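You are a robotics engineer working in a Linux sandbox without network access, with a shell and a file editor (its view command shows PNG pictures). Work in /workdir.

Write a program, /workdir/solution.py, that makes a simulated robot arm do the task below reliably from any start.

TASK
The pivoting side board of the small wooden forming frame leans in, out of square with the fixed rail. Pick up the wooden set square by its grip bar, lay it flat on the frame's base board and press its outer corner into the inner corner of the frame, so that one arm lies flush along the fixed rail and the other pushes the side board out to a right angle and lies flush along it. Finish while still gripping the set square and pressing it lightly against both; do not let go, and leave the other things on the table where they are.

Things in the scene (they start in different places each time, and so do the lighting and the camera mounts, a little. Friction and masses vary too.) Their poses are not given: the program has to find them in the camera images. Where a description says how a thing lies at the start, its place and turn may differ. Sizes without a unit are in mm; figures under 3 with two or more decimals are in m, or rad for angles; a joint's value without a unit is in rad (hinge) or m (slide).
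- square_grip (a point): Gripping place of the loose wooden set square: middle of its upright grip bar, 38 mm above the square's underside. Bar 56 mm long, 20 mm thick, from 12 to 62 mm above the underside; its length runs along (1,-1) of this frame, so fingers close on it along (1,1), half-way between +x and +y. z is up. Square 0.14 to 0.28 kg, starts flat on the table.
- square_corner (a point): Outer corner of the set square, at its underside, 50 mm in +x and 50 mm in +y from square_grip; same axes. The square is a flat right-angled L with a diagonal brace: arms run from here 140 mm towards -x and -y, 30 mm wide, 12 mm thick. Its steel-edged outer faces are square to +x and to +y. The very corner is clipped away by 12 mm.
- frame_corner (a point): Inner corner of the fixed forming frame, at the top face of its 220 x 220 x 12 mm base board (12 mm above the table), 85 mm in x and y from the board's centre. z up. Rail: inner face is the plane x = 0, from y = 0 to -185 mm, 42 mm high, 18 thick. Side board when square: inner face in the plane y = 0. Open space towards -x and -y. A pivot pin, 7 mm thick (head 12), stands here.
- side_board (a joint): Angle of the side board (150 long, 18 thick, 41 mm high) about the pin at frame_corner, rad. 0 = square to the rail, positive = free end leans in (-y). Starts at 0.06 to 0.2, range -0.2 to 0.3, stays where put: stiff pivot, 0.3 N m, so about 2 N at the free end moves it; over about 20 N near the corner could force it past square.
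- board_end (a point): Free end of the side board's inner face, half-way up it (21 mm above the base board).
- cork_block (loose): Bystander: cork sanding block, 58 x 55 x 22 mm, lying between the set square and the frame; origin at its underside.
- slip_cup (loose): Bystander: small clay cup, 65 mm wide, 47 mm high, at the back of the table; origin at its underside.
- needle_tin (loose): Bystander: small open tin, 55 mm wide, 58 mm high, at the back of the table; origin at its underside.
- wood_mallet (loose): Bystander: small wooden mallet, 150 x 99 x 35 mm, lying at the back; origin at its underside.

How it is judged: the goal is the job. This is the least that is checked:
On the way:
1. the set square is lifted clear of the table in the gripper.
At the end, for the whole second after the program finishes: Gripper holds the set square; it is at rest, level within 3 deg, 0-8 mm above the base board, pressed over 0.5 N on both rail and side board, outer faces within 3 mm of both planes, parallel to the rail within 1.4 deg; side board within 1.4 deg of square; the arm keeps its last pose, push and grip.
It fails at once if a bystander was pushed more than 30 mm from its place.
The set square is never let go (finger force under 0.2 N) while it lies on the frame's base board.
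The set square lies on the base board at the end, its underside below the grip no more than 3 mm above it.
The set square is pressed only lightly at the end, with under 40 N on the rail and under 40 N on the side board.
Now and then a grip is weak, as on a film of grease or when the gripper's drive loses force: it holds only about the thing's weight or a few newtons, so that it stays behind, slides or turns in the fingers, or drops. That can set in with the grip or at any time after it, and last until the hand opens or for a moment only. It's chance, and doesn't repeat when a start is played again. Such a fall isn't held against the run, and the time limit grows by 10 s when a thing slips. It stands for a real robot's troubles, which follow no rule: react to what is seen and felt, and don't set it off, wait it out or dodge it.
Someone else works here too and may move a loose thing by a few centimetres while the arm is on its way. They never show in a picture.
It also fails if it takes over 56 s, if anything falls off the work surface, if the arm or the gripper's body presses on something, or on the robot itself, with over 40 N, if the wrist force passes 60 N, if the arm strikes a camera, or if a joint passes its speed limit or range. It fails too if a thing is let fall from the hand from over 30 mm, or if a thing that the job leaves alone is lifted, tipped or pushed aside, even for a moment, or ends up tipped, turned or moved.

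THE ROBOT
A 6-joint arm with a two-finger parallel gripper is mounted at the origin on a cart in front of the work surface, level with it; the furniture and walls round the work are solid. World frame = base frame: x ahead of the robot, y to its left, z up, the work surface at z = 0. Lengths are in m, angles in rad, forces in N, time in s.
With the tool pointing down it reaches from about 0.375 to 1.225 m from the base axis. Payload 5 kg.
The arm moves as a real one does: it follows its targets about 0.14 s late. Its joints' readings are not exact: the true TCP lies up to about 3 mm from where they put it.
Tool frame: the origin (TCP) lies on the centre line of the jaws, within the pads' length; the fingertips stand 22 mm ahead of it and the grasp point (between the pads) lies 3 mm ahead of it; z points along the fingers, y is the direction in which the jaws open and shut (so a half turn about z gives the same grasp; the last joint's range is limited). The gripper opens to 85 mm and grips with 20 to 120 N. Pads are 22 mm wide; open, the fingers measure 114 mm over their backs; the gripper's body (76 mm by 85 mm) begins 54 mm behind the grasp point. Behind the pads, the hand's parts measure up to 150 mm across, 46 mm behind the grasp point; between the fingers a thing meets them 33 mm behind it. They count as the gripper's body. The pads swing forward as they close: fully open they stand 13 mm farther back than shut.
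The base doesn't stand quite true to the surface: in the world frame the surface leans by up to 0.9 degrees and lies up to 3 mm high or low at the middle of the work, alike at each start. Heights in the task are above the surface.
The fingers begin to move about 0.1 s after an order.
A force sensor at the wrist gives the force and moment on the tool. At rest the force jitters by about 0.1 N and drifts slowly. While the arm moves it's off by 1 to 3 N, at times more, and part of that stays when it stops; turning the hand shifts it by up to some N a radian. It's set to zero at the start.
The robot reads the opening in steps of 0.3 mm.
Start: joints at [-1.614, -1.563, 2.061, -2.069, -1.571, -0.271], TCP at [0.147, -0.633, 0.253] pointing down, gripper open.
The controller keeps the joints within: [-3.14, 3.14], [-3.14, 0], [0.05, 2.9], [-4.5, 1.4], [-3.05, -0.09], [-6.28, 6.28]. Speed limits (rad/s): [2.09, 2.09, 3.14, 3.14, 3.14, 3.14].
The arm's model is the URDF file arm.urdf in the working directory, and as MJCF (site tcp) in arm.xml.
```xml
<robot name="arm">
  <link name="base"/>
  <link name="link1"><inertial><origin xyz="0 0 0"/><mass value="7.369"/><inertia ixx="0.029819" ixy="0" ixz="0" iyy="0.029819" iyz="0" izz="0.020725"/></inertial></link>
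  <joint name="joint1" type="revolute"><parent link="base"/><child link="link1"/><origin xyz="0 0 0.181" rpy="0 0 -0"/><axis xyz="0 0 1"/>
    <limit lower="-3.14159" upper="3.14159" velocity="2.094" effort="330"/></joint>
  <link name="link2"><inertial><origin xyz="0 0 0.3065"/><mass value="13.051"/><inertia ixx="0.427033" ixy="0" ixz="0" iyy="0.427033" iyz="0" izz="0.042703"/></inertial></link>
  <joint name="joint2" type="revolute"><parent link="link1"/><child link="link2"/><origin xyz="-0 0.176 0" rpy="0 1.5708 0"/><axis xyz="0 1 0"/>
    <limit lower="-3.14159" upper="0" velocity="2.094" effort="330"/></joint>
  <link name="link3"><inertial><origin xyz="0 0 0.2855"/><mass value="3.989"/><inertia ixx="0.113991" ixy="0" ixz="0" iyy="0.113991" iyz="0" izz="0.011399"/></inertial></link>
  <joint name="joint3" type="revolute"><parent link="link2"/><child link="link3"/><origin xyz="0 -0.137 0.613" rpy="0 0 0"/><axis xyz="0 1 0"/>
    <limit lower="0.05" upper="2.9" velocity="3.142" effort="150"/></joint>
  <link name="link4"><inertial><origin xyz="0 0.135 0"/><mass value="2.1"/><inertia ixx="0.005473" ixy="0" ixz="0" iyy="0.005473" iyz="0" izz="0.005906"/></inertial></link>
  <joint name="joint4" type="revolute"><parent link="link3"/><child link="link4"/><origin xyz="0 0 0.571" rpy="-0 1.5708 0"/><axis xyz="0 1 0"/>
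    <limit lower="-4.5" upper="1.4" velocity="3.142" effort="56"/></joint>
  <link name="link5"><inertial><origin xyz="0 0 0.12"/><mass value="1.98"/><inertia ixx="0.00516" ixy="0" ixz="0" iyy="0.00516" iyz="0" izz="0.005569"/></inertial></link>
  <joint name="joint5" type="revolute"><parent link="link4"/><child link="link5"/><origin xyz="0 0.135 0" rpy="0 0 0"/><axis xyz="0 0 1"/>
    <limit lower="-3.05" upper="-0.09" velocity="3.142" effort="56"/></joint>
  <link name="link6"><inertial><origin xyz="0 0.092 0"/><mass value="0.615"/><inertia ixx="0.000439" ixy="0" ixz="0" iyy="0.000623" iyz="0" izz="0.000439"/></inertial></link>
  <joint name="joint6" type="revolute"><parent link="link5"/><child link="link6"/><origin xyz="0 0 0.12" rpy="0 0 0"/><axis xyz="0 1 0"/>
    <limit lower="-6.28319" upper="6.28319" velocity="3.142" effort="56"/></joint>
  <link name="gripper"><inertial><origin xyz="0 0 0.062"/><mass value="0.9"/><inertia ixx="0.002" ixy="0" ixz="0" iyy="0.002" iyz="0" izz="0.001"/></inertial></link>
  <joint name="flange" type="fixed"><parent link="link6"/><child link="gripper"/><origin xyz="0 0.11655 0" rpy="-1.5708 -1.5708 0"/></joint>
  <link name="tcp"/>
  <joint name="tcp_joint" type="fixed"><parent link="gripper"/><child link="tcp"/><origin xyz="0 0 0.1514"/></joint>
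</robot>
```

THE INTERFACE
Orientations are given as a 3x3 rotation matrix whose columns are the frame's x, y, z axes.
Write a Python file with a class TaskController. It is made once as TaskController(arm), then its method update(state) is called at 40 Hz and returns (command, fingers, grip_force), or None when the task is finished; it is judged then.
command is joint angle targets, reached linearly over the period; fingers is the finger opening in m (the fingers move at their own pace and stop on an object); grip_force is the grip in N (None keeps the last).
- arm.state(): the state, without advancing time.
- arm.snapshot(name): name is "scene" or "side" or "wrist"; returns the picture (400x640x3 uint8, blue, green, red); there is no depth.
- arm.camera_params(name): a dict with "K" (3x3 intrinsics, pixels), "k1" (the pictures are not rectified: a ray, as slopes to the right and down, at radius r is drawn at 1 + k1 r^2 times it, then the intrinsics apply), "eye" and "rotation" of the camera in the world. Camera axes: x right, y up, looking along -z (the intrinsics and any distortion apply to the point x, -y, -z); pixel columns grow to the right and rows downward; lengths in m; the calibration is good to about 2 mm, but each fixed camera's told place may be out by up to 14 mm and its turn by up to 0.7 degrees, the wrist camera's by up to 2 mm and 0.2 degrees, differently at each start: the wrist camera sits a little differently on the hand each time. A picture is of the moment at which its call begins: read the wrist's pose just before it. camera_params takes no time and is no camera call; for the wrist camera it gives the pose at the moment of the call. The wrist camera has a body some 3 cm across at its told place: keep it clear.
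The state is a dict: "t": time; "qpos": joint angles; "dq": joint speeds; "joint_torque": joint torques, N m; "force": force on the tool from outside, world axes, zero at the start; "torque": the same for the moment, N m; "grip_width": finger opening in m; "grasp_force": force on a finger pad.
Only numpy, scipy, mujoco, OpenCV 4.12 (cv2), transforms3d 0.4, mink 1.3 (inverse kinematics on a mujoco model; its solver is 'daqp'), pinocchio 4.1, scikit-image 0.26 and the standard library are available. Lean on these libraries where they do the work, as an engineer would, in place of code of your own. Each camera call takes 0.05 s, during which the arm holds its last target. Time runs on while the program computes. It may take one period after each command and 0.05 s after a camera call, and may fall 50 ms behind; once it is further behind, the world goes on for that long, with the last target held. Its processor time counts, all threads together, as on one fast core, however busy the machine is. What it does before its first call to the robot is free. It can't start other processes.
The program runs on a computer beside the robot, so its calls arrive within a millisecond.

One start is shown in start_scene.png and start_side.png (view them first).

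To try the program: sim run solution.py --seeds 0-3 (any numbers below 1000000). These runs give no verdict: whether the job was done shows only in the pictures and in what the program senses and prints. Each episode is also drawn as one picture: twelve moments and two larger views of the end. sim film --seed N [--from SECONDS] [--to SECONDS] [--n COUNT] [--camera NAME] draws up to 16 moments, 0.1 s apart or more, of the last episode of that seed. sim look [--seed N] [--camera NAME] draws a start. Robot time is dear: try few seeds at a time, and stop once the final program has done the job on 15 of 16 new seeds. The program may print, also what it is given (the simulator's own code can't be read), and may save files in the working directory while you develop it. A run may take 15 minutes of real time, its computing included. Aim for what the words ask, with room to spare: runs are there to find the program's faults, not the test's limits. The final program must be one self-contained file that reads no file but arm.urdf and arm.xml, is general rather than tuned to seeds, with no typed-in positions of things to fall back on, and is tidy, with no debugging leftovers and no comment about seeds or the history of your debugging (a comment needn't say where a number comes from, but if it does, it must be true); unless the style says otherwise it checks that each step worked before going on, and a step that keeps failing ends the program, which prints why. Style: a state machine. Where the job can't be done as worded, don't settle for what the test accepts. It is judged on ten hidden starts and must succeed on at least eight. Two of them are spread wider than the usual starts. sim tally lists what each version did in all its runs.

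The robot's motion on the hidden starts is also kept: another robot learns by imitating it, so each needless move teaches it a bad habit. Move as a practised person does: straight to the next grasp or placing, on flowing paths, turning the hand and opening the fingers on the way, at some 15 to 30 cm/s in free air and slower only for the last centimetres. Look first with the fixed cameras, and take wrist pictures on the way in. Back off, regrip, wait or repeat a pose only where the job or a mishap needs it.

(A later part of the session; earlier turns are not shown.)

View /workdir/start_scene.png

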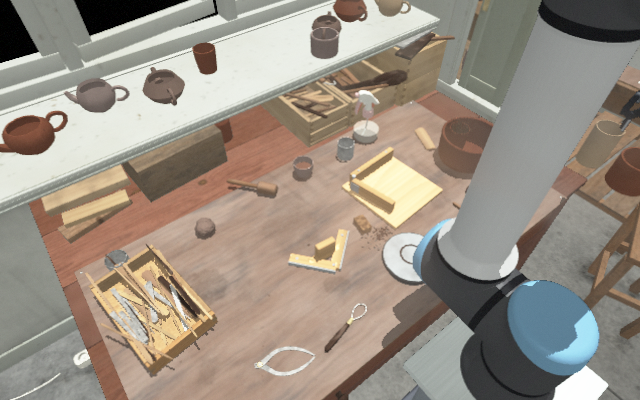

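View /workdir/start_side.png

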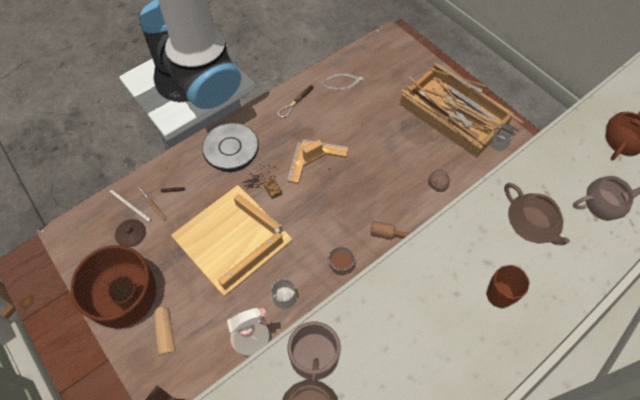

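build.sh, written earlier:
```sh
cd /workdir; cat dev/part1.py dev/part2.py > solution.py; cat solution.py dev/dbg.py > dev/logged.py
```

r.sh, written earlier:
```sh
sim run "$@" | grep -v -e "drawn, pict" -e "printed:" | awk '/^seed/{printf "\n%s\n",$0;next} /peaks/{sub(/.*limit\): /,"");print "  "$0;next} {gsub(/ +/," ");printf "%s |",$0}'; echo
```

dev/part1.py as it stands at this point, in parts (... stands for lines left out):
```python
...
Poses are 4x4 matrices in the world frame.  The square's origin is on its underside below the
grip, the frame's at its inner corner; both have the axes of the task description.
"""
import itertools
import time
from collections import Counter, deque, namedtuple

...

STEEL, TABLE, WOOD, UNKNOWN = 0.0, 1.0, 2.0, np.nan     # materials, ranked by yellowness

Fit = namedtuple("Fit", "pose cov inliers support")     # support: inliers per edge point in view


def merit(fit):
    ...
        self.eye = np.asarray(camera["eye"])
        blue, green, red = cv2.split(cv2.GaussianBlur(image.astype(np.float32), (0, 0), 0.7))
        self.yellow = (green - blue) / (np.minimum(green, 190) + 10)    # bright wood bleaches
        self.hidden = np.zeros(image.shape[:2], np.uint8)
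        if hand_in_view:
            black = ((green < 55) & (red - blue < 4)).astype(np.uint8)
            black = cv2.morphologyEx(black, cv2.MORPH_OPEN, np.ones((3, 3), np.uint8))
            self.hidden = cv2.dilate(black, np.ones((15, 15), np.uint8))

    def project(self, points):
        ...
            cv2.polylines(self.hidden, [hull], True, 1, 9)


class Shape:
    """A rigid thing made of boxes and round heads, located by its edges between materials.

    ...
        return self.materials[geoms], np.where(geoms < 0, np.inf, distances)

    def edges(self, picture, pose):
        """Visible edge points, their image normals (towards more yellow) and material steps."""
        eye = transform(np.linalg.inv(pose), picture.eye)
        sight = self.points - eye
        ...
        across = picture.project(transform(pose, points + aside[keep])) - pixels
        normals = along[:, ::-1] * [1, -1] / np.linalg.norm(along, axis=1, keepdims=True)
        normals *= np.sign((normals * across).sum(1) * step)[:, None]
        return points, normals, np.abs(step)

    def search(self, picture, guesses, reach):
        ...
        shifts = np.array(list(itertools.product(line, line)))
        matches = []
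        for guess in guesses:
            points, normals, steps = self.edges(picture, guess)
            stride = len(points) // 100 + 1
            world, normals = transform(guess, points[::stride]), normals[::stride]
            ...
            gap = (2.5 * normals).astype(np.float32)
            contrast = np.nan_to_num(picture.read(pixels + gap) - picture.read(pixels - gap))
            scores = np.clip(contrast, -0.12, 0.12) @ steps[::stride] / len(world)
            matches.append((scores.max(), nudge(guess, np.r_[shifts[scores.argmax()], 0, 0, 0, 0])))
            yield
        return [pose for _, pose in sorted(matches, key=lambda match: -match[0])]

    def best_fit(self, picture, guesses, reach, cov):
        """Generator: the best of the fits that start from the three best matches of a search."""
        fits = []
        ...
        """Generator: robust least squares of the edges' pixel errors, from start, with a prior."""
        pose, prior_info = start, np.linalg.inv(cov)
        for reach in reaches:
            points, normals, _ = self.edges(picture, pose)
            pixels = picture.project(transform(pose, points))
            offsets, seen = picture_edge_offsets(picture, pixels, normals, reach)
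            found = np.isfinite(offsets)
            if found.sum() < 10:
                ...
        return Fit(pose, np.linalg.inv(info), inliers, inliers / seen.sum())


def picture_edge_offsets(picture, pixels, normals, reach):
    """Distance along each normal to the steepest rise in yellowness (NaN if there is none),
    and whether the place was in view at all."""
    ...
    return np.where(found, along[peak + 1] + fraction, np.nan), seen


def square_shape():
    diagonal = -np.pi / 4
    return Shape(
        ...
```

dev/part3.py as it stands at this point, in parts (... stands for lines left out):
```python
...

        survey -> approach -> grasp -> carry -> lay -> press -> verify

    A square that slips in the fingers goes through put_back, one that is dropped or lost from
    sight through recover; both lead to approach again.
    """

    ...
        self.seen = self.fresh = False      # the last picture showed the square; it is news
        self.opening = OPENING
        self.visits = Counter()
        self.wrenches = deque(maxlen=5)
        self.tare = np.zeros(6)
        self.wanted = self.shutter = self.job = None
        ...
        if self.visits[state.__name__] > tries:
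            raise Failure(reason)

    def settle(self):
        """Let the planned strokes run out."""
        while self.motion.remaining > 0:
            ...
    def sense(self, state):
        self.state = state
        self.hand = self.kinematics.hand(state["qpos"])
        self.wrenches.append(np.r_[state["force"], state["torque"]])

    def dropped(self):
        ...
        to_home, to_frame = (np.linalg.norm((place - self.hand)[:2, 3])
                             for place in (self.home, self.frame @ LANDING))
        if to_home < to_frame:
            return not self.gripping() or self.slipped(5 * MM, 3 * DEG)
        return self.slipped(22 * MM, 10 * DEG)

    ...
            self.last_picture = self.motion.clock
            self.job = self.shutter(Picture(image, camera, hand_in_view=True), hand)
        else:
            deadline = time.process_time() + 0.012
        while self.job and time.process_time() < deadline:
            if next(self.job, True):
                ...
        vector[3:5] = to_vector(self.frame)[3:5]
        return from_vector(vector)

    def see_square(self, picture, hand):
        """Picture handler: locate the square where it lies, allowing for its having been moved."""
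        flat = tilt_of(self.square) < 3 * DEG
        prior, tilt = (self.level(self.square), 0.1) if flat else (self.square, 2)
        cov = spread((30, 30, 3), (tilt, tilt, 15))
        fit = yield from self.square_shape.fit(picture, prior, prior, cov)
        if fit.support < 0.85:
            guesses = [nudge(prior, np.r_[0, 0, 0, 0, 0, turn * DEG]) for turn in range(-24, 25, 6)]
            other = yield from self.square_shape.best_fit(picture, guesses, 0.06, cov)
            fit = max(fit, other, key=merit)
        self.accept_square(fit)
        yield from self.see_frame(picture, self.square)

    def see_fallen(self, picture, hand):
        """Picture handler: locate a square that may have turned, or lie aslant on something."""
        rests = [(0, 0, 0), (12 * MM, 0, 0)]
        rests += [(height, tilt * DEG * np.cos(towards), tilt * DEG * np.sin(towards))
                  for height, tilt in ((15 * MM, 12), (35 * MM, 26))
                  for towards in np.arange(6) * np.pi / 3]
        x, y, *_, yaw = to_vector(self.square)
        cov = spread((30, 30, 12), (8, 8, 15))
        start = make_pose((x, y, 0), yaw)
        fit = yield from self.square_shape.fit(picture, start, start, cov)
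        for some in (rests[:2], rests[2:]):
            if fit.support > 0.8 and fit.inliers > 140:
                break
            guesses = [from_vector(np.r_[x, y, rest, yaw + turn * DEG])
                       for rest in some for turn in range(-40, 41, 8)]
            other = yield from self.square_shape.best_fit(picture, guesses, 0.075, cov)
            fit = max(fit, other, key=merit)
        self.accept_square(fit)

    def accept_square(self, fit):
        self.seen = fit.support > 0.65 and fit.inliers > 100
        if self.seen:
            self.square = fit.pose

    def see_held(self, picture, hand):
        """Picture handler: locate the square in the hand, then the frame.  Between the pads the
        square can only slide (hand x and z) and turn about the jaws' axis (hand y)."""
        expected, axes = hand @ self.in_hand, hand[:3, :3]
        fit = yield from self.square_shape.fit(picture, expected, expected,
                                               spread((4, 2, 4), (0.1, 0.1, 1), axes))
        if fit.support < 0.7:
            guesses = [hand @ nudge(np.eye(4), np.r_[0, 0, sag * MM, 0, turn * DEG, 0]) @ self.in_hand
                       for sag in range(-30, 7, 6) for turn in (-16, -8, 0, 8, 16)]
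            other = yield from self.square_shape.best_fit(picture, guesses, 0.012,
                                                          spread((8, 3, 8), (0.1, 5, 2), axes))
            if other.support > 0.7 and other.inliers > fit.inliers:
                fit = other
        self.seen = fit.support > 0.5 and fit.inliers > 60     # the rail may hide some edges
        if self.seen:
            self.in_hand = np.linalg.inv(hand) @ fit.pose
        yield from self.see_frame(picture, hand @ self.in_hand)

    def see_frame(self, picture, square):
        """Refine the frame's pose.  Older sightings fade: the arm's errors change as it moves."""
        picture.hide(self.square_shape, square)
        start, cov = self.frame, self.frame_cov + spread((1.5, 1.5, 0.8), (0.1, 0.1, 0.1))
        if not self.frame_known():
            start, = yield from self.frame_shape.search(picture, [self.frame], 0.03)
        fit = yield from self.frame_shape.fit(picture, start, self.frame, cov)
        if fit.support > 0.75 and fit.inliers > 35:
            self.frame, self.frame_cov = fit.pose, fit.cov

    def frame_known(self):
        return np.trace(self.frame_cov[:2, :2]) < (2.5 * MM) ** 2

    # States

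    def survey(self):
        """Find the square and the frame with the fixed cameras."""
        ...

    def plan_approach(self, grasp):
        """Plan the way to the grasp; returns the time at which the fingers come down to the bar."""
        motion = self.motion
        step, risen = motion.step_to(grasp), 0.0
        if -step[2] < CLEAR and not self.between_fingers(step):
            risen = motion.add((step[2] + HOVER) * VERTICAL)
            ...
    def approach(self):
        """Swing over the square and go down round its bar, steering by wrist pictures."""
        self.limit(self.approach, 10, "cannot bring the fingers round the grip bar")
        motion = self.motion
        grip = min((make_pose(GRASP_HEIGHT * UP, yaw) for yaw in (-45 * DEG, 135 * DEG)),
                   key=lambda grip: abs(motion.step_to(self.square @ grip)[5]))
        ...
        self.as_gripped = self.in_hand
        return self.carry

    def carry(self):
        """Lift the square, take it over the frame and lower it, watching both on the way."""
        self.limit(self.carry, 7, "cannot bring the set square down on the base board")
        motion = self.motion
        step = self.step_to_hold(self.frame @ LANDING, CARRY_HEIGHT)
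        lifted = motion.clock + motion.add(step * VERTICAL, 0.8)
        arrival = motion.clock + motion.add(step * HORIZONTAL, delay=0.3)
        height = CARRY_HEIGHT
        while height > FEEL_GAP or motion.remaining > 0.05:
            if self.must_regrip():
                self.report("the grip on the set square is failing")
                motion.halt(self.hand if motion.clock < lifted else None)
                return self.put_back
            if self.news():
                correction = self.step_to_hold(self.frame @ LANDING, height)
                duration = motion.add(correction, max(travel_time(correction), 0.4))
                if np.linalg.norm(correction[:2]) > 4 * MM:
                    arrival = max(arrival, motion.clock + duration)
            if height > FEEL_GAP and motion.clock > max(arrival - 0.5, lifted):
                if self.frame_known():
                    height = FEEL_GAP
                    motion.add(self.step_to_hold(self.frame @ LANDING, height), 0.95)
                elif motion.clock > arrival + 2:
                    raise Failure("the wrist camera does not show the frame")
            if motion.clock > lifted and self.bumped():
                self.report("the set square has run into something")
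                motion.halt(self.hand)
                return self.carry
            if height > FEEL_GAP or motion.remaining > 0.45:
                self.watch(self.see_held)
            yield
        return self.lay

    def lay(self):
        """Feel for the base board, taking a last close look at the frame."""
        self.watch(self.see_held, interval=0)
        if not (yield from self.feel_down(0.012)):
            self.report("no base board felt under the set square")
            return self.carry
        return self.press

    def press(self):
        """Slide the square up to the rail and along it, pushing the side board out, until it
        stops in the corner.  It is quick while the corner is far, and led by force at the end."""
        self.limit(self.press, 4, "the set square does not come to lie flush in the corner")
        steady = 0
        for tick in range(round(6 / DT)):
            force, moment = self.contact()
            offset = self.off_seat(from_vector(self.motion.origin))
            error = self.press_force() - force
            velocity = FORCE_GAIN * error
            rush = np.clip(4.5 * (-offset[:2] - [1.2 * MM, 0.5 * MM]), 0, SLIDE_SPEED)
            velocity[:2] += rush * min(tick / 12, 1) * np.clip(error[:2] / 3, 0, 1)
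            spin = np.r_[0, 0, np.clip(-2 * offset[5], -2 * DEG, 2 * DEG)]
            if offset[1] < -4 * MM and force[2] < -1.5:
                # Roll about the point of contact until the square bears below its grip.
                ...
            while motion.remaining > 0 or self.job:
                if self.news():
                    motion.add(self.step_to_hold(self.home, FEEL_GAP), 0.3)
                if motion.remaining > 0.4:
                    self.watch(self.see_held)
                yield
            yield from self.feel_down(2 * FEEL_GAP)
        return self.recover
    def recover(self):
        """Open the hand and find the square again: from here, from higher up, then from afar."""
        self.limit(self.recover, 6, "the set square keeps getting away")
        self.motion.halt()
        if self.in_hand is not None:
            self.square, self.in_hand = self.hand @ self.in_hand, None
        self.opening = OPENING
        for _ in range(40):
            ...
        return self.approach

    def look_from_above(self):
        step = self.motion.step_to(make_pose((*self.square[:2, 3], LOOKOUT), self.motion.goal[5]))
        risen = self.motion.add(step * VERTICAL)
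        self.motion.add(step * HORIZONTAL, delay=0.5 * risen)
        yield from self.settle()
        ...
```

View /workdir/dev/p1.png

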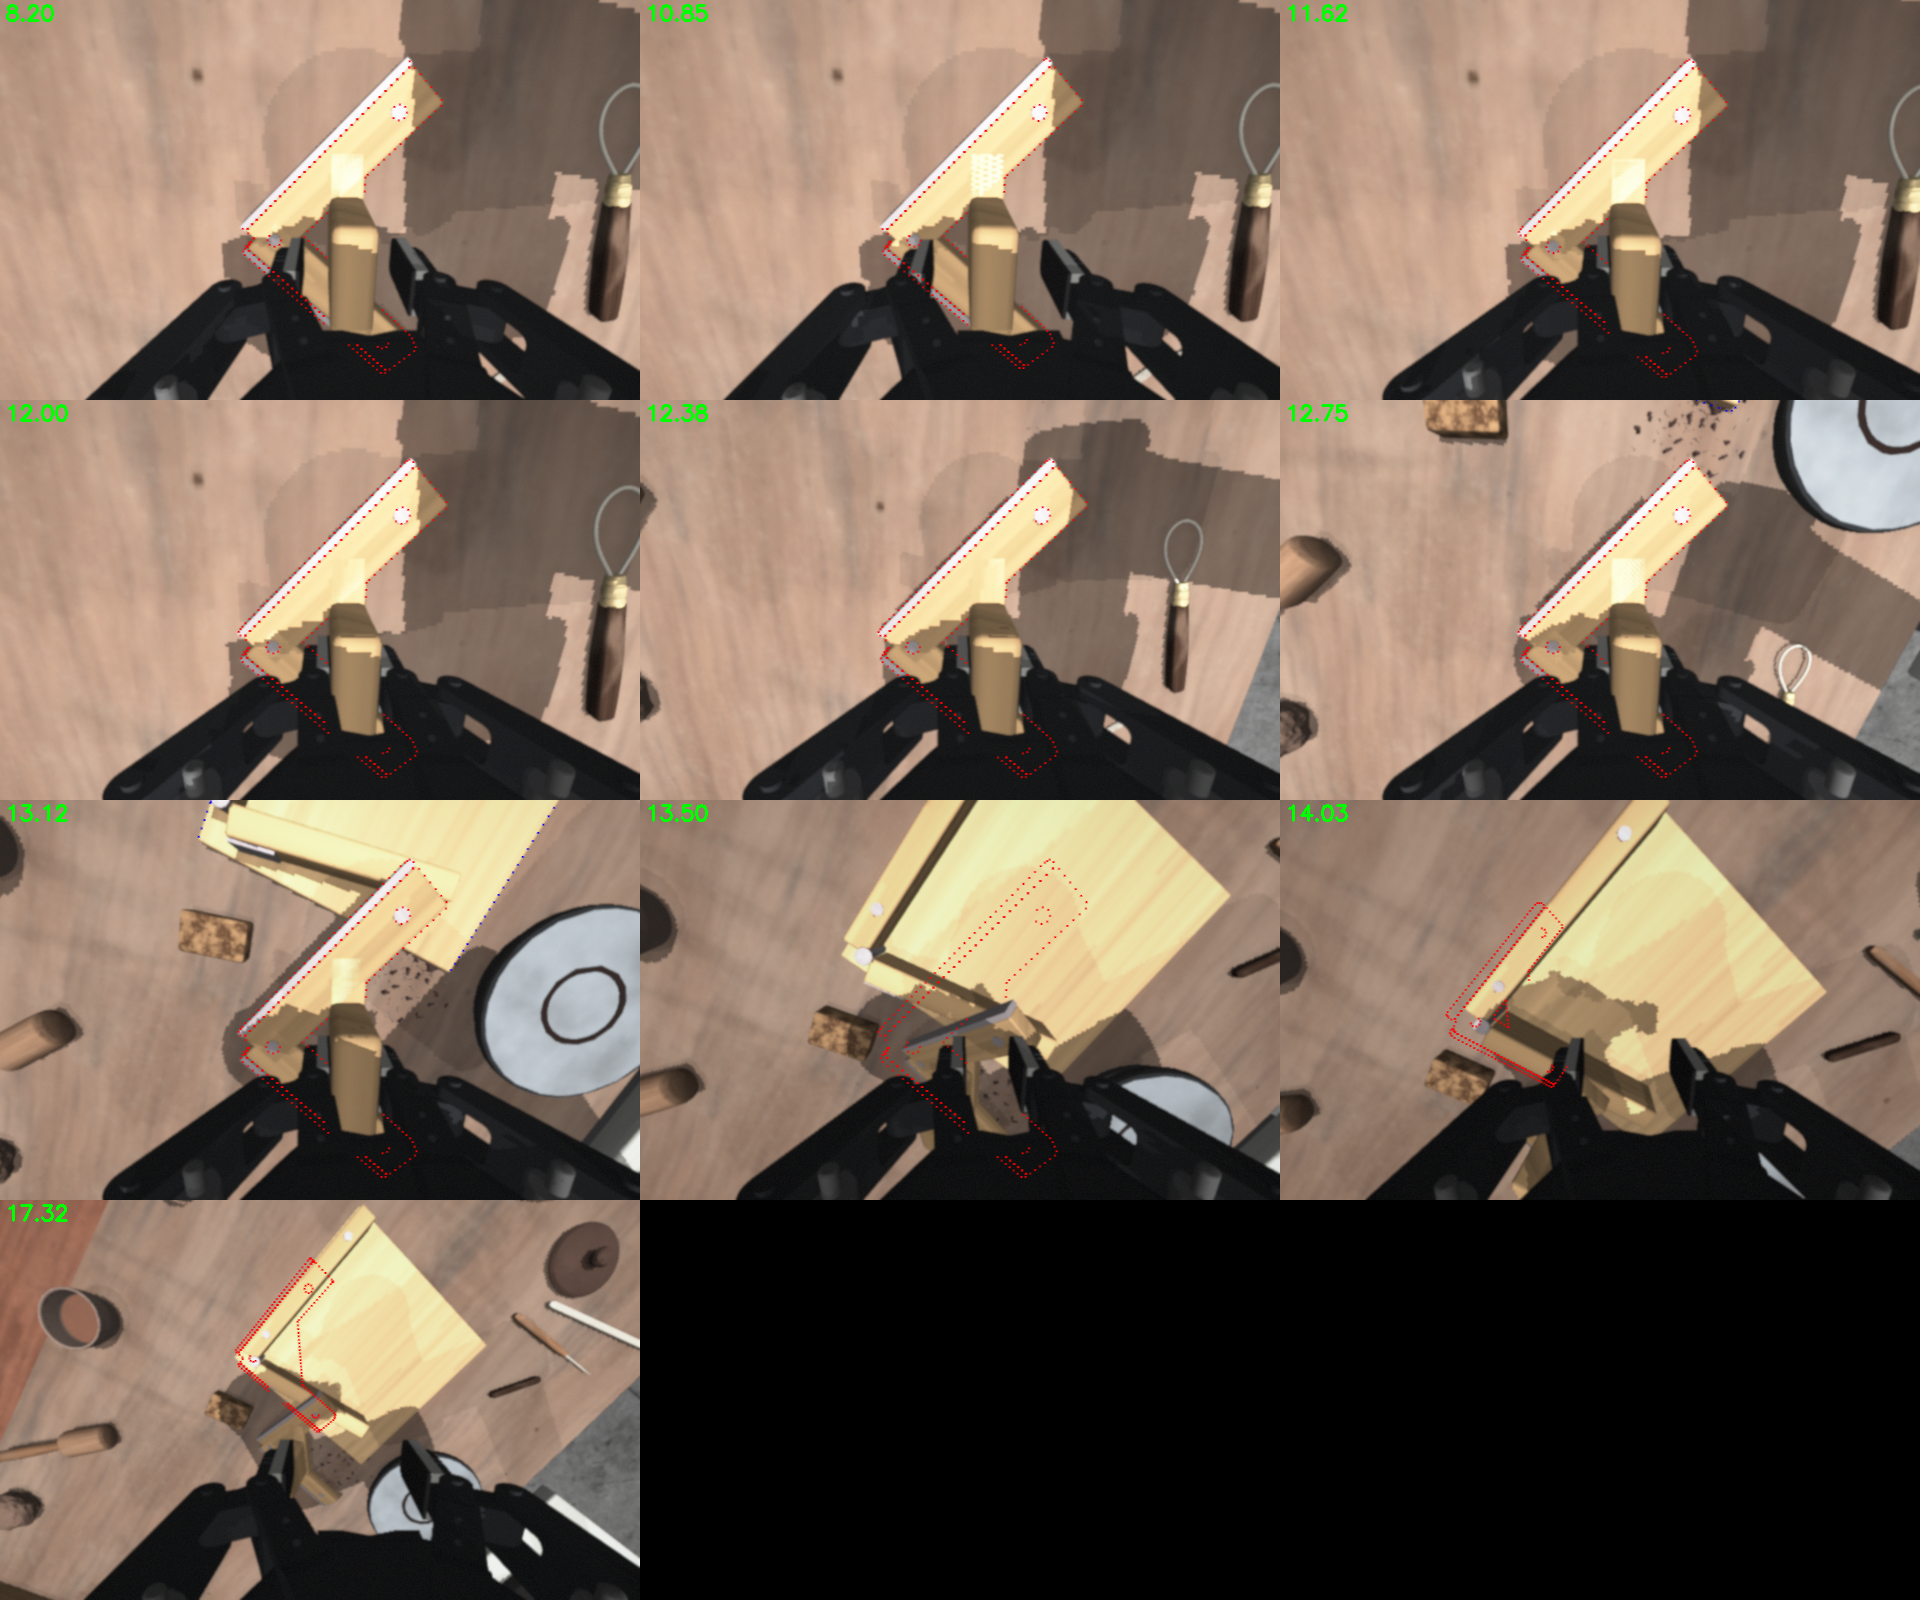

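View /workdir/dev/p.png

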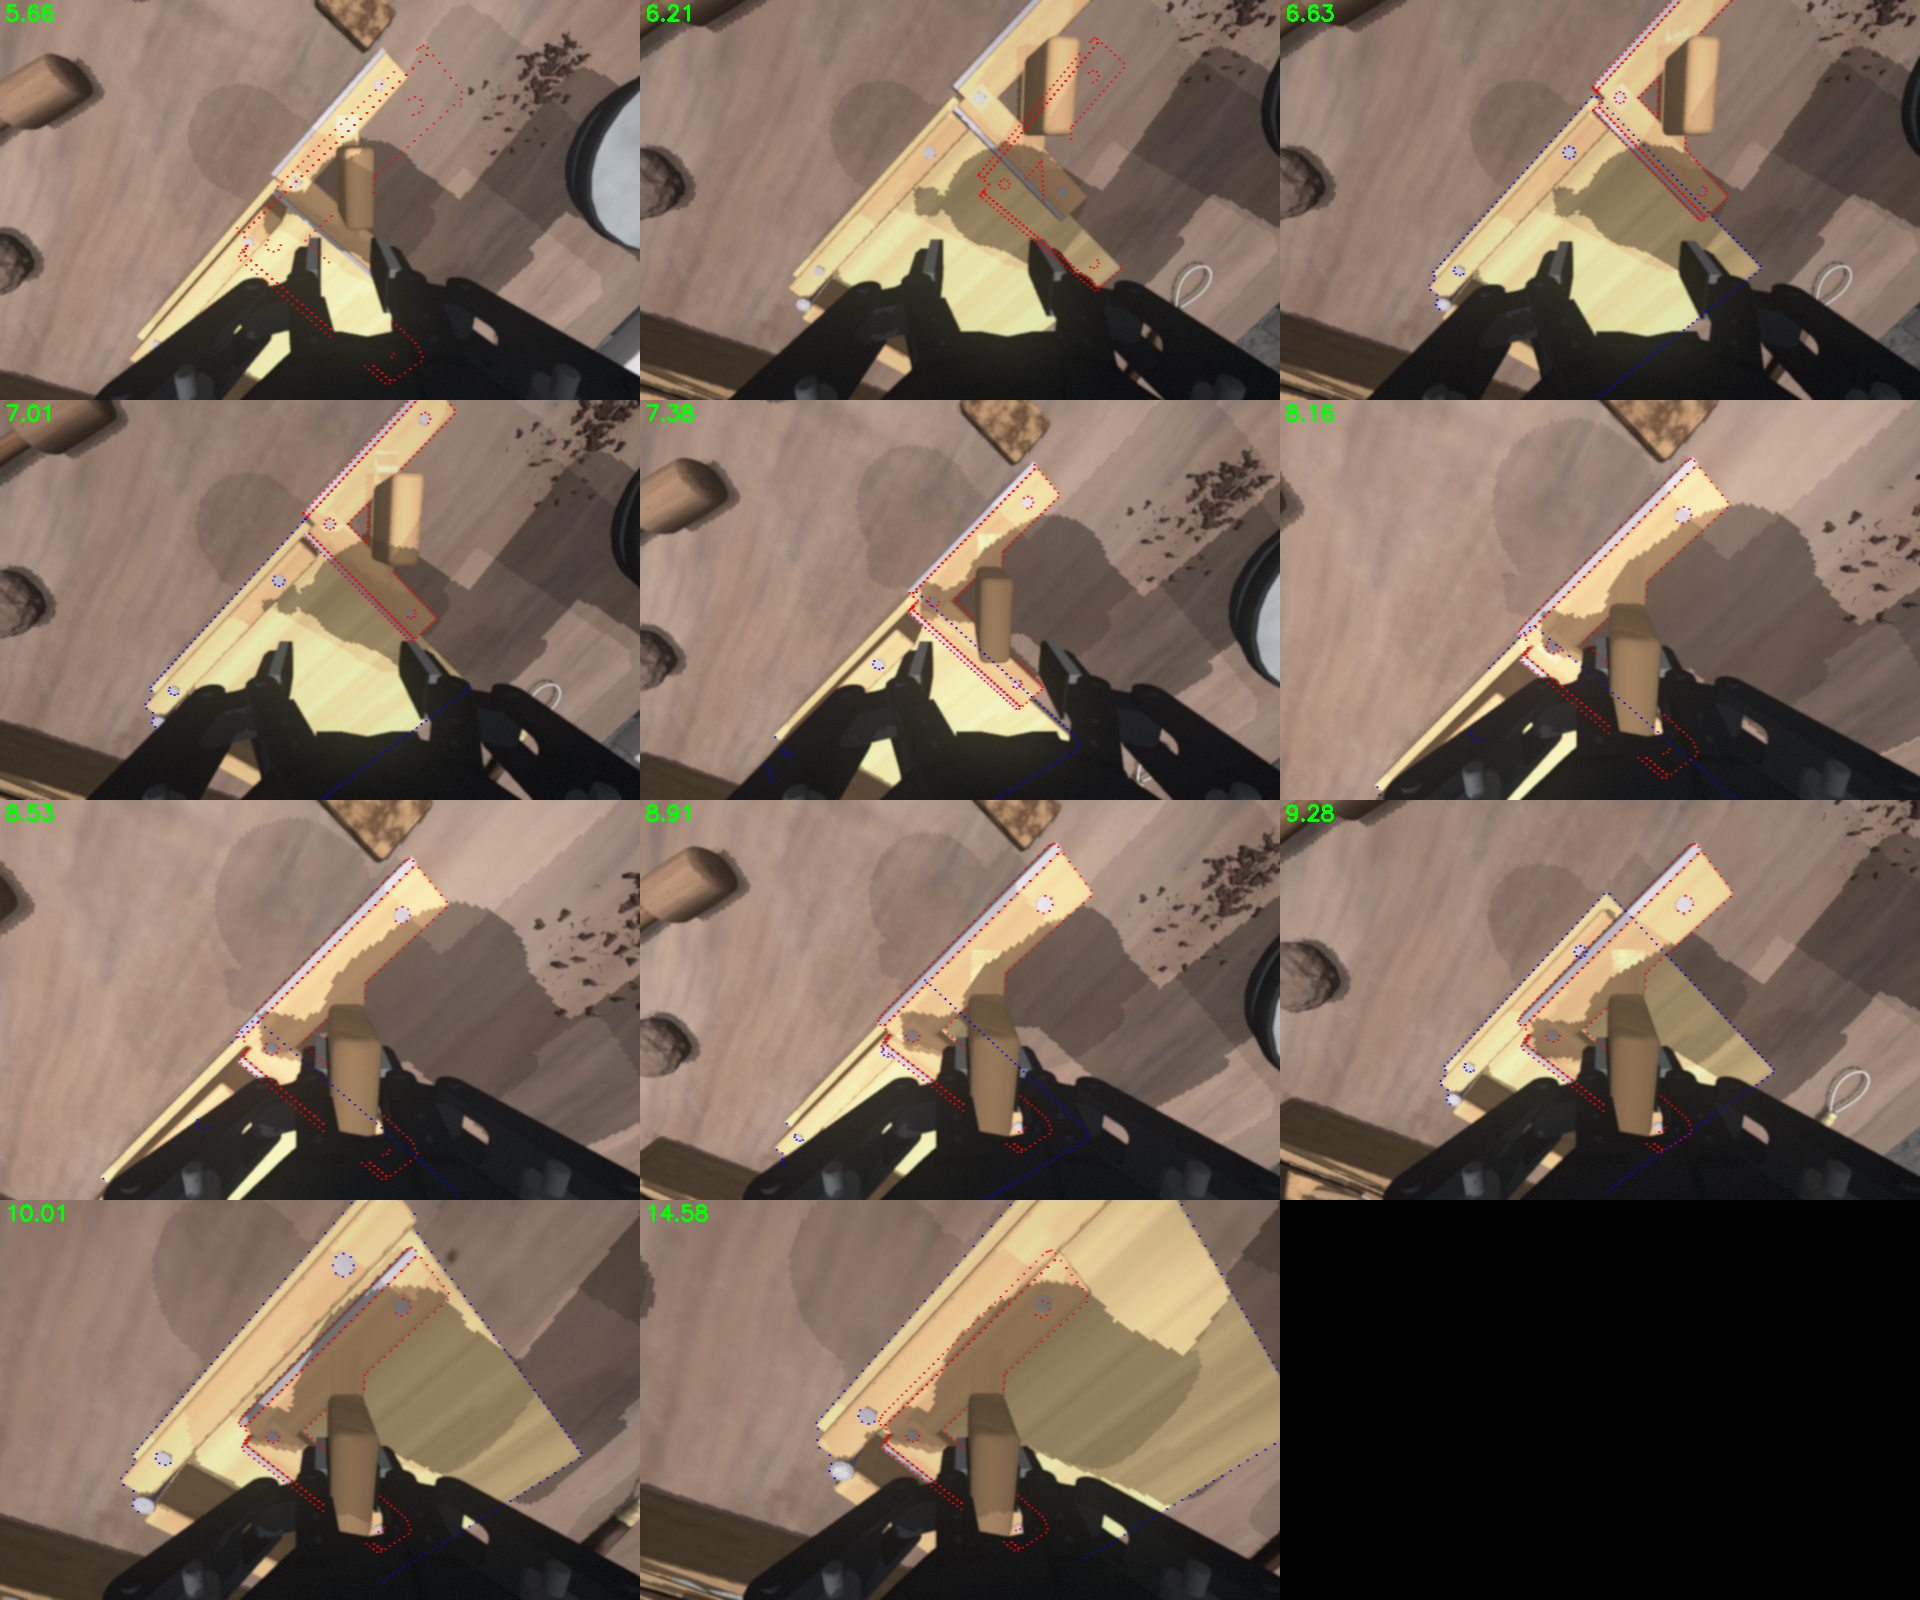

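```bash
cd /workdir; python3 - <<'E'
def rep(a,b):
    global s
    assert s.count(a)==1,(a,s.count(a)); s=s.replace(a,b)
s=open('dev/part1.py').read()
rep('''
Fit = namedtuple''','''CLEAR_VIEW, ON_WOOD, HIDDEN = 0, 1, 2                   # what is known to cover a pixel

Fit = namedtuple''')
rep("self.hidden = np.zeros(image.shape[:2], np.uint8)","self.cover = np.full(image.shape[:2], CLEAR_VIEW, np.uint8)")
rep("self.hidden = cv2.dilate(black, np.ones((15, 15), np.uint8))","self.cover = cv2.dilate(black, np.ones((15, 15), np.uint8)) * HIDDEN")
a=s.index("    def read("); b=s.index("class Shape")
s=s[:a]+'''    def read(self, pixels, tolerated=CLEAR_VIEW):
        """Yellowness at an array of pixels (rows x columns x 2); NaN where they are covered."""
        pixels = np.ascontiguousarray(pixels, np.float32)
        values = cv2.remap(self.yellow, pixels, None, cv2.INTER_LINEAR)
        cover = cv2.remap(self.cover, pixels, None, cv2.INTER_NEAREST, borderValue=HIDDEN)
        values[cover > tolerated] = np.nan
        return values

    def covered(self, shape, pose, kind):
        """A copy in which the part taken up by a shape is marked as covered."""
        mask = np.zeros_like(self.cover)
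        for corners in shape.box_corners:
            hull = cv2.convexHull(self.project(transform(pose, corners)).astype(np.int32))
            cv2.fillConvexPoly(mask, hull, kind)
            cv2.polylines(mask, [hull], True, kind, 9)
        marked = copy.copy(self)
        marked.cover = np.maximum(self.cover, mask)
        return marked

    def edge_offsets(self, pixels, normals, tolerated, reach):
        """Distance along each normal to the steepest rise in yellowness (NaN if there is none),
        and whether the place was in view at all."""
        along = np.arange(-reach - 2, reach + 3)
        profiles = self.read(pixels[:, None] + along[:, None] * normals[:, None], tolerated[:, None])
        seen = np.isfinite(profiles[:, reach - 1:reach + 6]).all(1)
        rise = np.nan_to_num(profiles[:, 2:] - profiles[:, :-2])
        peak = (rise[:, 1:-1] * np.exp(-0.5 * (along[2:-2] / reach) ** 2)).argmax(1) + 1
        before, top, after = (rise[np.arange(len(rise)), peak + k] for k in (-1, 0, 1))
        fraction = 0.5 * (after - before) / np.maximum(2 * top - before - after, 1e-6)
        found = seen & (top > 0.025) & (np.abs(fraction) < 1)
        return np.where(found, along[peak + 1] + fraction, np.nan), seen


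'''+s[b:]
a=s.index("def picture_edge_offsets"); b=s.index("def square_shape"); s=s[:a]+s[b:]
rep("import itertools\n","import copy\nimport itertools\n")
rep('''"""Visible edge points, their image normals (towards more yellow) and material steps."""''','''"""Visible edge points, their image normals (towards more yellow), their steps in material,
        and the cover they tolerate: only steel shows against a backdrop of wood."""''')
rep("        return points, normals, np.abs(step)","        steel = np.minimum(left, right)[keep] == STEEL\n        return points, normals, np.abs(step), np.where(steel, ON_WOOD, CLEAR_VIEW)")
a=s.index("            points, normals, steps = self.edges"); b=s.index("            matches.append")
s=s[:a]+'''            edges = self.edges(picture, guess)
            points, normals, steps, tolerated = (part[::len(part) // 100 + 1] for part in edges)
            world = transform(guess, points)
            slope = picture.pixel_jacobian(world, guess[:3, 3])[..., :2]
            pixels = picture.project(world).ravel() + shifts @ slope.reshape(-1, 2).T
            pixels = pixels.reshape(len(shifts), -1, 2).astype(np.float32)
            gap = (2.5 * normals).astype(np.float32)
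            contrast = picture.read(pixels + gap, tolerated) - picture.read(pixels - gap, tolerated)
            scores = np.clip(np.nan_to_num(contrast), -0.12, 0.12) @ steps / len(points)
'''+s[b:]
rep("points, normals, _ = self.edges(picture, pose)","points, normals, _, tolerated = self.edges(picture, pose)")
rep("picture_edge_offsets(picture, pixels, normals, reach)","picture.edge_offsets(pixels, normals, tolerated, reach)")
a=s.index("    def best_fit("); b=s.index("    def fit(")
s=s[:a]+'''    def best_fit(self, picture, guesses, reach, cov, tries=3):
        """Generator: the best of the fits that start from the best matches of a search."""
        fits = []
        for start in (yield from self.search(picture, guesses, reach))[:tries]:
            fits.append((yield from self.fit(picture, start, start, cov, (9, 6, 4, 3))))
        return max(fits, key=merit)

'''+s[b:]
open('dev/part1.py','w').write(s)

s=open('dev/part3.py').read()
a=s.index("    def see_square("); b=s.index("    def frame_known(")
s=s[:a]+'''    def see_square(self, picture, hand):
        """Picture handler: locate the square where it lies, allowing for its having been moved."""
        view = picture.covered(self.frame_shape, self.frame, ON_WOOD)
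        flat = tilt_of(self.square) < 3 * DEG
        prior, tilt = (self.level(self.square), 0.1) if flat else (self.square, 2)
        cov = spread((30, 30, 3), (tilt, tilt, 15))
        fit = yield from self.square_shape.fit(view, prior, prior, cov)
        if fit.support < 0.8:
            guesses = [nudge(prior, np.r_[0, 0, 0, 0, 0, turn * DEG]) for turn in range(-24, 25, 6)]
            other = yield from self.square_shape.best_fit(view, guesses, 0.06, cov)
            fit = max(fit, other, key=merit)
        self.accept_square(fit)
        yield from self.see_frame(picture, self.square)

    def see_fallen(self, picture, hand):
        """Picture handler: locate a square that may have turned, or lie aslant on something."""
        view = picture.covered(self.frame_shape, self.frame, ON_WOOD)
        flat = [(0, 0, 0), (12 * MM, 0, 0)]
        aslant = [(height * MM, tilt * DEG * np.cos(towards), tilt * DEG * np.sin(towards))
                  for height, tilt in ((12, 12), (25, 26)) for towards in np.arange(6) * np.pi / 3]
        x, y, *_, yaw = to_vector(self.square)
        cov = spread((30, 30, 12), (8, 8, 15))
        start = make_pose((x, y, 0), yaw)
        fit = yield from self.square_shape.fit(view, start, start, cov)
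        for rests, tries in ((flat, 3), (aslant, 10)):
            if fit.support > 0.8 and fit.inliers > 100:
                break
            guesses = [from_vector(np.r_[x, y, rest, yaw + turn * DEG])
                       for rest in rests for turn in range(-40, 41, 8)]
            other = yield from self.square_shape.best_fit(view, guesses, 0.09, cov, tries)
            fit = max(fit, other, key=merit)
        self.accept_square(fit)

    def accept_square(self, fit):
        lowest = transform(fit.pose, np.vstack(self.square_shape.box_corners))[:, 2].min()
        self.seen = fit.support > 0.6 and fit.inliers > 80 and -12 * MM < lowest < 30 * MM
        if self.seen:
            self.square = fit.pose

    def see_held(self, picture, hand):
        """Picture handler: locate the square in the hand, then the frame.  Between the pads the
        square can only slide (hand x and z) and turn about the jaws' axis (hand y)."""
        view = picture.covered(self.frame_shape, self.frame, ON_WOOD)
        expected, axes = hand @ self.in_hand, hand[:3, :3]
        fit = yield from self.square_shape.fit(view, expected, expected,
                                               spread((4, 2, 4), (0.1, 0.1, 1), axes))
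        if fit.support < 0.7:
            slips = [np.r_[0, 0, sag * MM, 0, turn * DEG, 0]
                     for sag in range(-36, 7, 6) for turn in (-16, -8, 0, 8, 16)]
            guesses = [hand @ nudge(np.eye(4), slip) @ self.in_hand for slip in slips]
            other = yield from self.square_shape.best_fit(view, guesses, 0.012,
                                                          spread((8, 3, 8), (0.1, 5, 2), axes))
            if other.support > 0.75 and other.inliers > 1.2 * fit.inliers:
                fit = other
        self.seen = fit.support > 0.55 and fit.inliers > 50    # the rail may hide some edges
        if self.seen:
            self.in_hand = np.linalg.inv(hand) @ fit.pose
        yield from self.see_frame(picture, hand @ self.in_hand)

    def see_frame(self, picture, square):
        """Refine the frame's pose.  Older sightings fade: the arm's errors change as it moves."""
        view = picture.covered(self.square_shape, square, HIDDEN)
        start, cov = self.frame, self.frame_cov + spread((1.5, 1.5, 0.8), (0.1, 0.1, 0.1))
        if not self.frame_known():
            start, = yield from self.frame_shape.search(view, [self.frame], 0.03)
        fit = yield from self.frame_shape.fit(view, start, self.frame, cov)
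        if fit.support > 0.75 and fit.inliers > 35:
            self.frame, self.frame_cov = fit.pose, fit.cov

'''+s[b:]
a=s.index("    def carry("); b=s.index("    def lay(")
s=s[:a]+'''    def carry(self):
        """Lift the square, take it over the frame and lower it, watching both on the way."""
        self.limit(self.carry, 10, "cannot bring the set square down on the base board")
        motion, firm = self.motion, self.gripping()
        step = self.step_to_hold(self.frame @ LANDING, CARRY_HEIGHT)
        if self.between_fingers(2 * step):
            height = FEEL_GAP
            lifted = arrival = motion.clock
            step = self.step_to_hold(self.frame @ LANDING, height)
            motion.add(step, travel_time(step, 0.1))
        else:
            # Away from its first place the square may lie close to the frame: lift it clear first.
            height, overlap = CARRY_HEIGHT, 0.5 if self.visits["carry"] == 1 else 0.2
            rise = motion.add(step * VERTICAL, travel_time(step * VERTICAL, 0.21))
            lifted = motion.clock + rise
            arrival = motion.clock + motion.add(step * HORIZONTAL, delay=rise - overlap)
        while height > FEEL_GAP or motion.remaining > 0.05:
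            if self.gripping() != firm or self.must_regrip():
                return self.check_grip
            if motion.clock > lifted and self.bumped():
                self.report("the set square has run into something")
                motion.halt(self.hand)
                motion.add(0.02 * VERTICAL)
                yield from self.settle()
                return self.check_grip
            if self.news():
                correction = self.step_to_hold(self.frame @ LANDING, height)
                if height == FEEL_GAP and correction[2] > FEEL_GAP:
                    return self.check_grip
                duration = motion.add(correction, max(travel_time(correction), 0.4))
                if np.linalg.norm(correction[:2]) > 4 * MM:
                    arrival = max(arrival, motion.clock + duration)
            if height > FEEL_GAP and motion.clock > max(arrival - 0.5, lifted):
                if self.frame_known():
                    height = FEEL_GAP
                    motion.add(self.step_to_hold(self.frame @ LANDING, height), 0.95)
                elif motion.clock > arrival + 2:
                    raise Failure("the wrist camera does not show the frame")
            if height > FEEL_GAP or motion.remaining > 0.3:
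                self.watch(self.see_held)
            yield
        return self.lay

    def check_grip(self):
        """The hold has changed: stop, and see how the square sits before going on."""
        self.stop()
        for _ in range(3):
            firm = self.gripping()
            yield from self.look(self.see_held)
            if self.seen and self.gripping() == firm:
                break
        return self.put_back if self.must_regrip() or not self.seen else self.carry

'''+s[b:]
rep('''    def settle(self):''','''    def stop(self):
        """Stop at the present height, letting the sideways motion run out."""
        self.motion.halt()
        self.motion.origin[2] = self.hand[2, 3]

    def settle(self):''')
rep('''        self.motion.halt()
        if self.in_hand is not None:
            self.square, self.in_hand = self.hand @ self.in_hand, None''','''        self.stop()
        if self.in_hand is not None:
            self.square, self.in_hand = self.hands[0] @ self.in_hand, None''')
rep("        self.wrenches = deque(maxlen=5)","        self.hands, self.wrenches = deque(maxlen=5), deque(maxlen=5)")
rep("        self.wrenches.append(","        self.hands.append(self.hand)\n        self.wrenches.append(")
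rep("self.slipped(5 * MM, 3 * DEG)","self.slipped(7 * MM, 4 * DEG)")
rep('''        step = self.motion.step_to(make_pose((*self.square[:2, 3], LOOKOUT), self.motion.goal[5]))
''','''        """Generator: look from high up, standing back so that the fingers hide little."""
        above = make_pose((*self.square[:2, 3], LOOKOUT), self.motion.goal[5])
        step = self.motion.step_to(above @ make_pose((-0.06, 0, 0)))
''')
rep('''        motion = self.motion
        yield from self.look(self.see_held)
        if np.linalg''','''        motion = self.motion
        if np.linalg''')
rep('''                if motion.remaining > 0.4:
                    self.watch(self.see_held)
''','''                if motion.remaining > 0.4:
                    self.watch(self.see_held)
''')
rep("time.process_time() + 0.012","time.process_time() + 0.014")
rep('''    A square that slips in the fingers goes through put_back, one that is dropped or lost from
    sight through recover; both lead to approach again.''','''    A change in the hold leads to check_grip, and from there to carry or put_back.  A square that
    is put back, dropped or lost from sight leads to recover, and from there to approach.''')
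open('dev/part3.py','w').write(s)
E
sh dev/build.sh; sh dev/r.sh dev/dropB.py --seeds 4,5,10; sh dev/r.sh dev/dropC.py --seeds 8,12
```

```text

seed 4: ran (15.39 s, 0.07 s of it while the program computed)
  {'wrist_N': 28.32, 'joint_speed': 0.43}
 0.0 s survey | 0.1 s approach | 3.3 s grasp | 3.8 s carry | INJECT 5.33 | 5.5 s check_grip | 5.5 s carry | 5.8 s the set square is out of the fingers | 5.8 s recover | 6.9 s approach | 7.9 s grasp | 8.3 s carry | 10.6 s lay | 11.1 s press | 13.8 s verify | 14.1 s off the seat by [-0.5 -0.6 0.9] mm and -0.1 deg, pressing with [ 5.8 9.3 -4.8] N | 14.1 s done | log 15023 min grip 0.0 max press [6. 9.3 8.6] |
seed 5: ran (16.78 s, 0.06 s of it while the program computed)
  {'wrist_N': 15.58, 'joint_speed': 0.44}
 0.0 s survey | 0.1 s approach | 4.8 s grasp | 5.2 s carry | INJECT 6.65 | 6.8 s check_grip | 6.9 s carry | 7.2 s the set square is out of the fingers | 7.2 s recover | 8.3 s approach | 9.6 s grasp | 10.0 s carry | 12.3 s lay | 12.5 s press | 15.2 s verify | 15.5 s off the seat by [-0.7 -0.5 1.1] mm and -0.1 deg, pressing with [ 7.2 9.5 -3.7] N | 15.5 s done | log 15222 min grip 0.0 max press [ 7.3 9.1 10.2] |
seed 10: ran (14.12 s, 0.17 s of it while the program computed)
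  {'wrist_N': 13.16, 'joint_speed': 0.3}
 0.0 s survey | 0.1 s approach | 2.9 s grasp | 3.4 s carry | INJECT 4.88 | 5.0 s check_grip | 5.2 s carry | 5.4 s the set square is out of the fingers | 5.4 s recover | 5.9 s approach | 6.7 s grasp | 7.2 s carry | 9.2 s lay | 9.9 s press | 12.6 s verify | 12.7 s off the seat by [-0.5 -0.5 0.3] mm and -0.0 deg, pressing with [ 6. 9.6 -4.7] N | 12.7 s done | log -8766 min grip 0.0 max press [ 6.3 9.5 11.8] |3 run |

seed 8: ran (13.12 s)
  {'wrist_N': 21.35, 'joint_speed': 0.73}; upsets: ['square was moved 16 mm at 2.4 s']
 0.0 s survey | 0.1 s approach | 2.7 s approach | 3.4 s grasp | 3.8 s carry | INJECT 5.83 | 6.0 s check_grip | 6.0 s carry | 6.3 s the set square is out of the fingers | 6.3 s recover | 6.8 s approach | 7.5 s grasp | 8.0 s carry | 8.2 s lay | 8.4 s press | 11.8 s verify | 11.8 s off the seat by [-0.8 -0.1 0.7] mm and 0.1 deg, pressing with [ 8.1 9. -2. ] N | 11.8 s done | log -5792 min grip 0.0 max press [8.1 8.9 3.2] |
seed 12: ran (14.98 s, 0.31 s of it while the program computed)
  {'wrist_N': 11.75, 'joint_speed': 0.62}
 0.0 s survey | 0.1 s approach | 5.2 s grasp | 5.6 s carry | INJECT 7.75 | 7.9 s check_grip | 8.0 s carry | 8.2 s the set square is out of the fingers | 8.2 s recover | 8.7 s approach | 9.4 s grasp | 9.9 s carry | 10.1 s lay | 10.7 s press | 13.3 s verify | 13.4 s off the seat by [-0.6 -0.4 0.2] mm and -0.0 deg, pressing with [ 7.2 9.3 -4. ] N | 13.4 s done | log 19310 min grip 0.0 max press [ 7.2 9.1 10. ] |2 run |
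```

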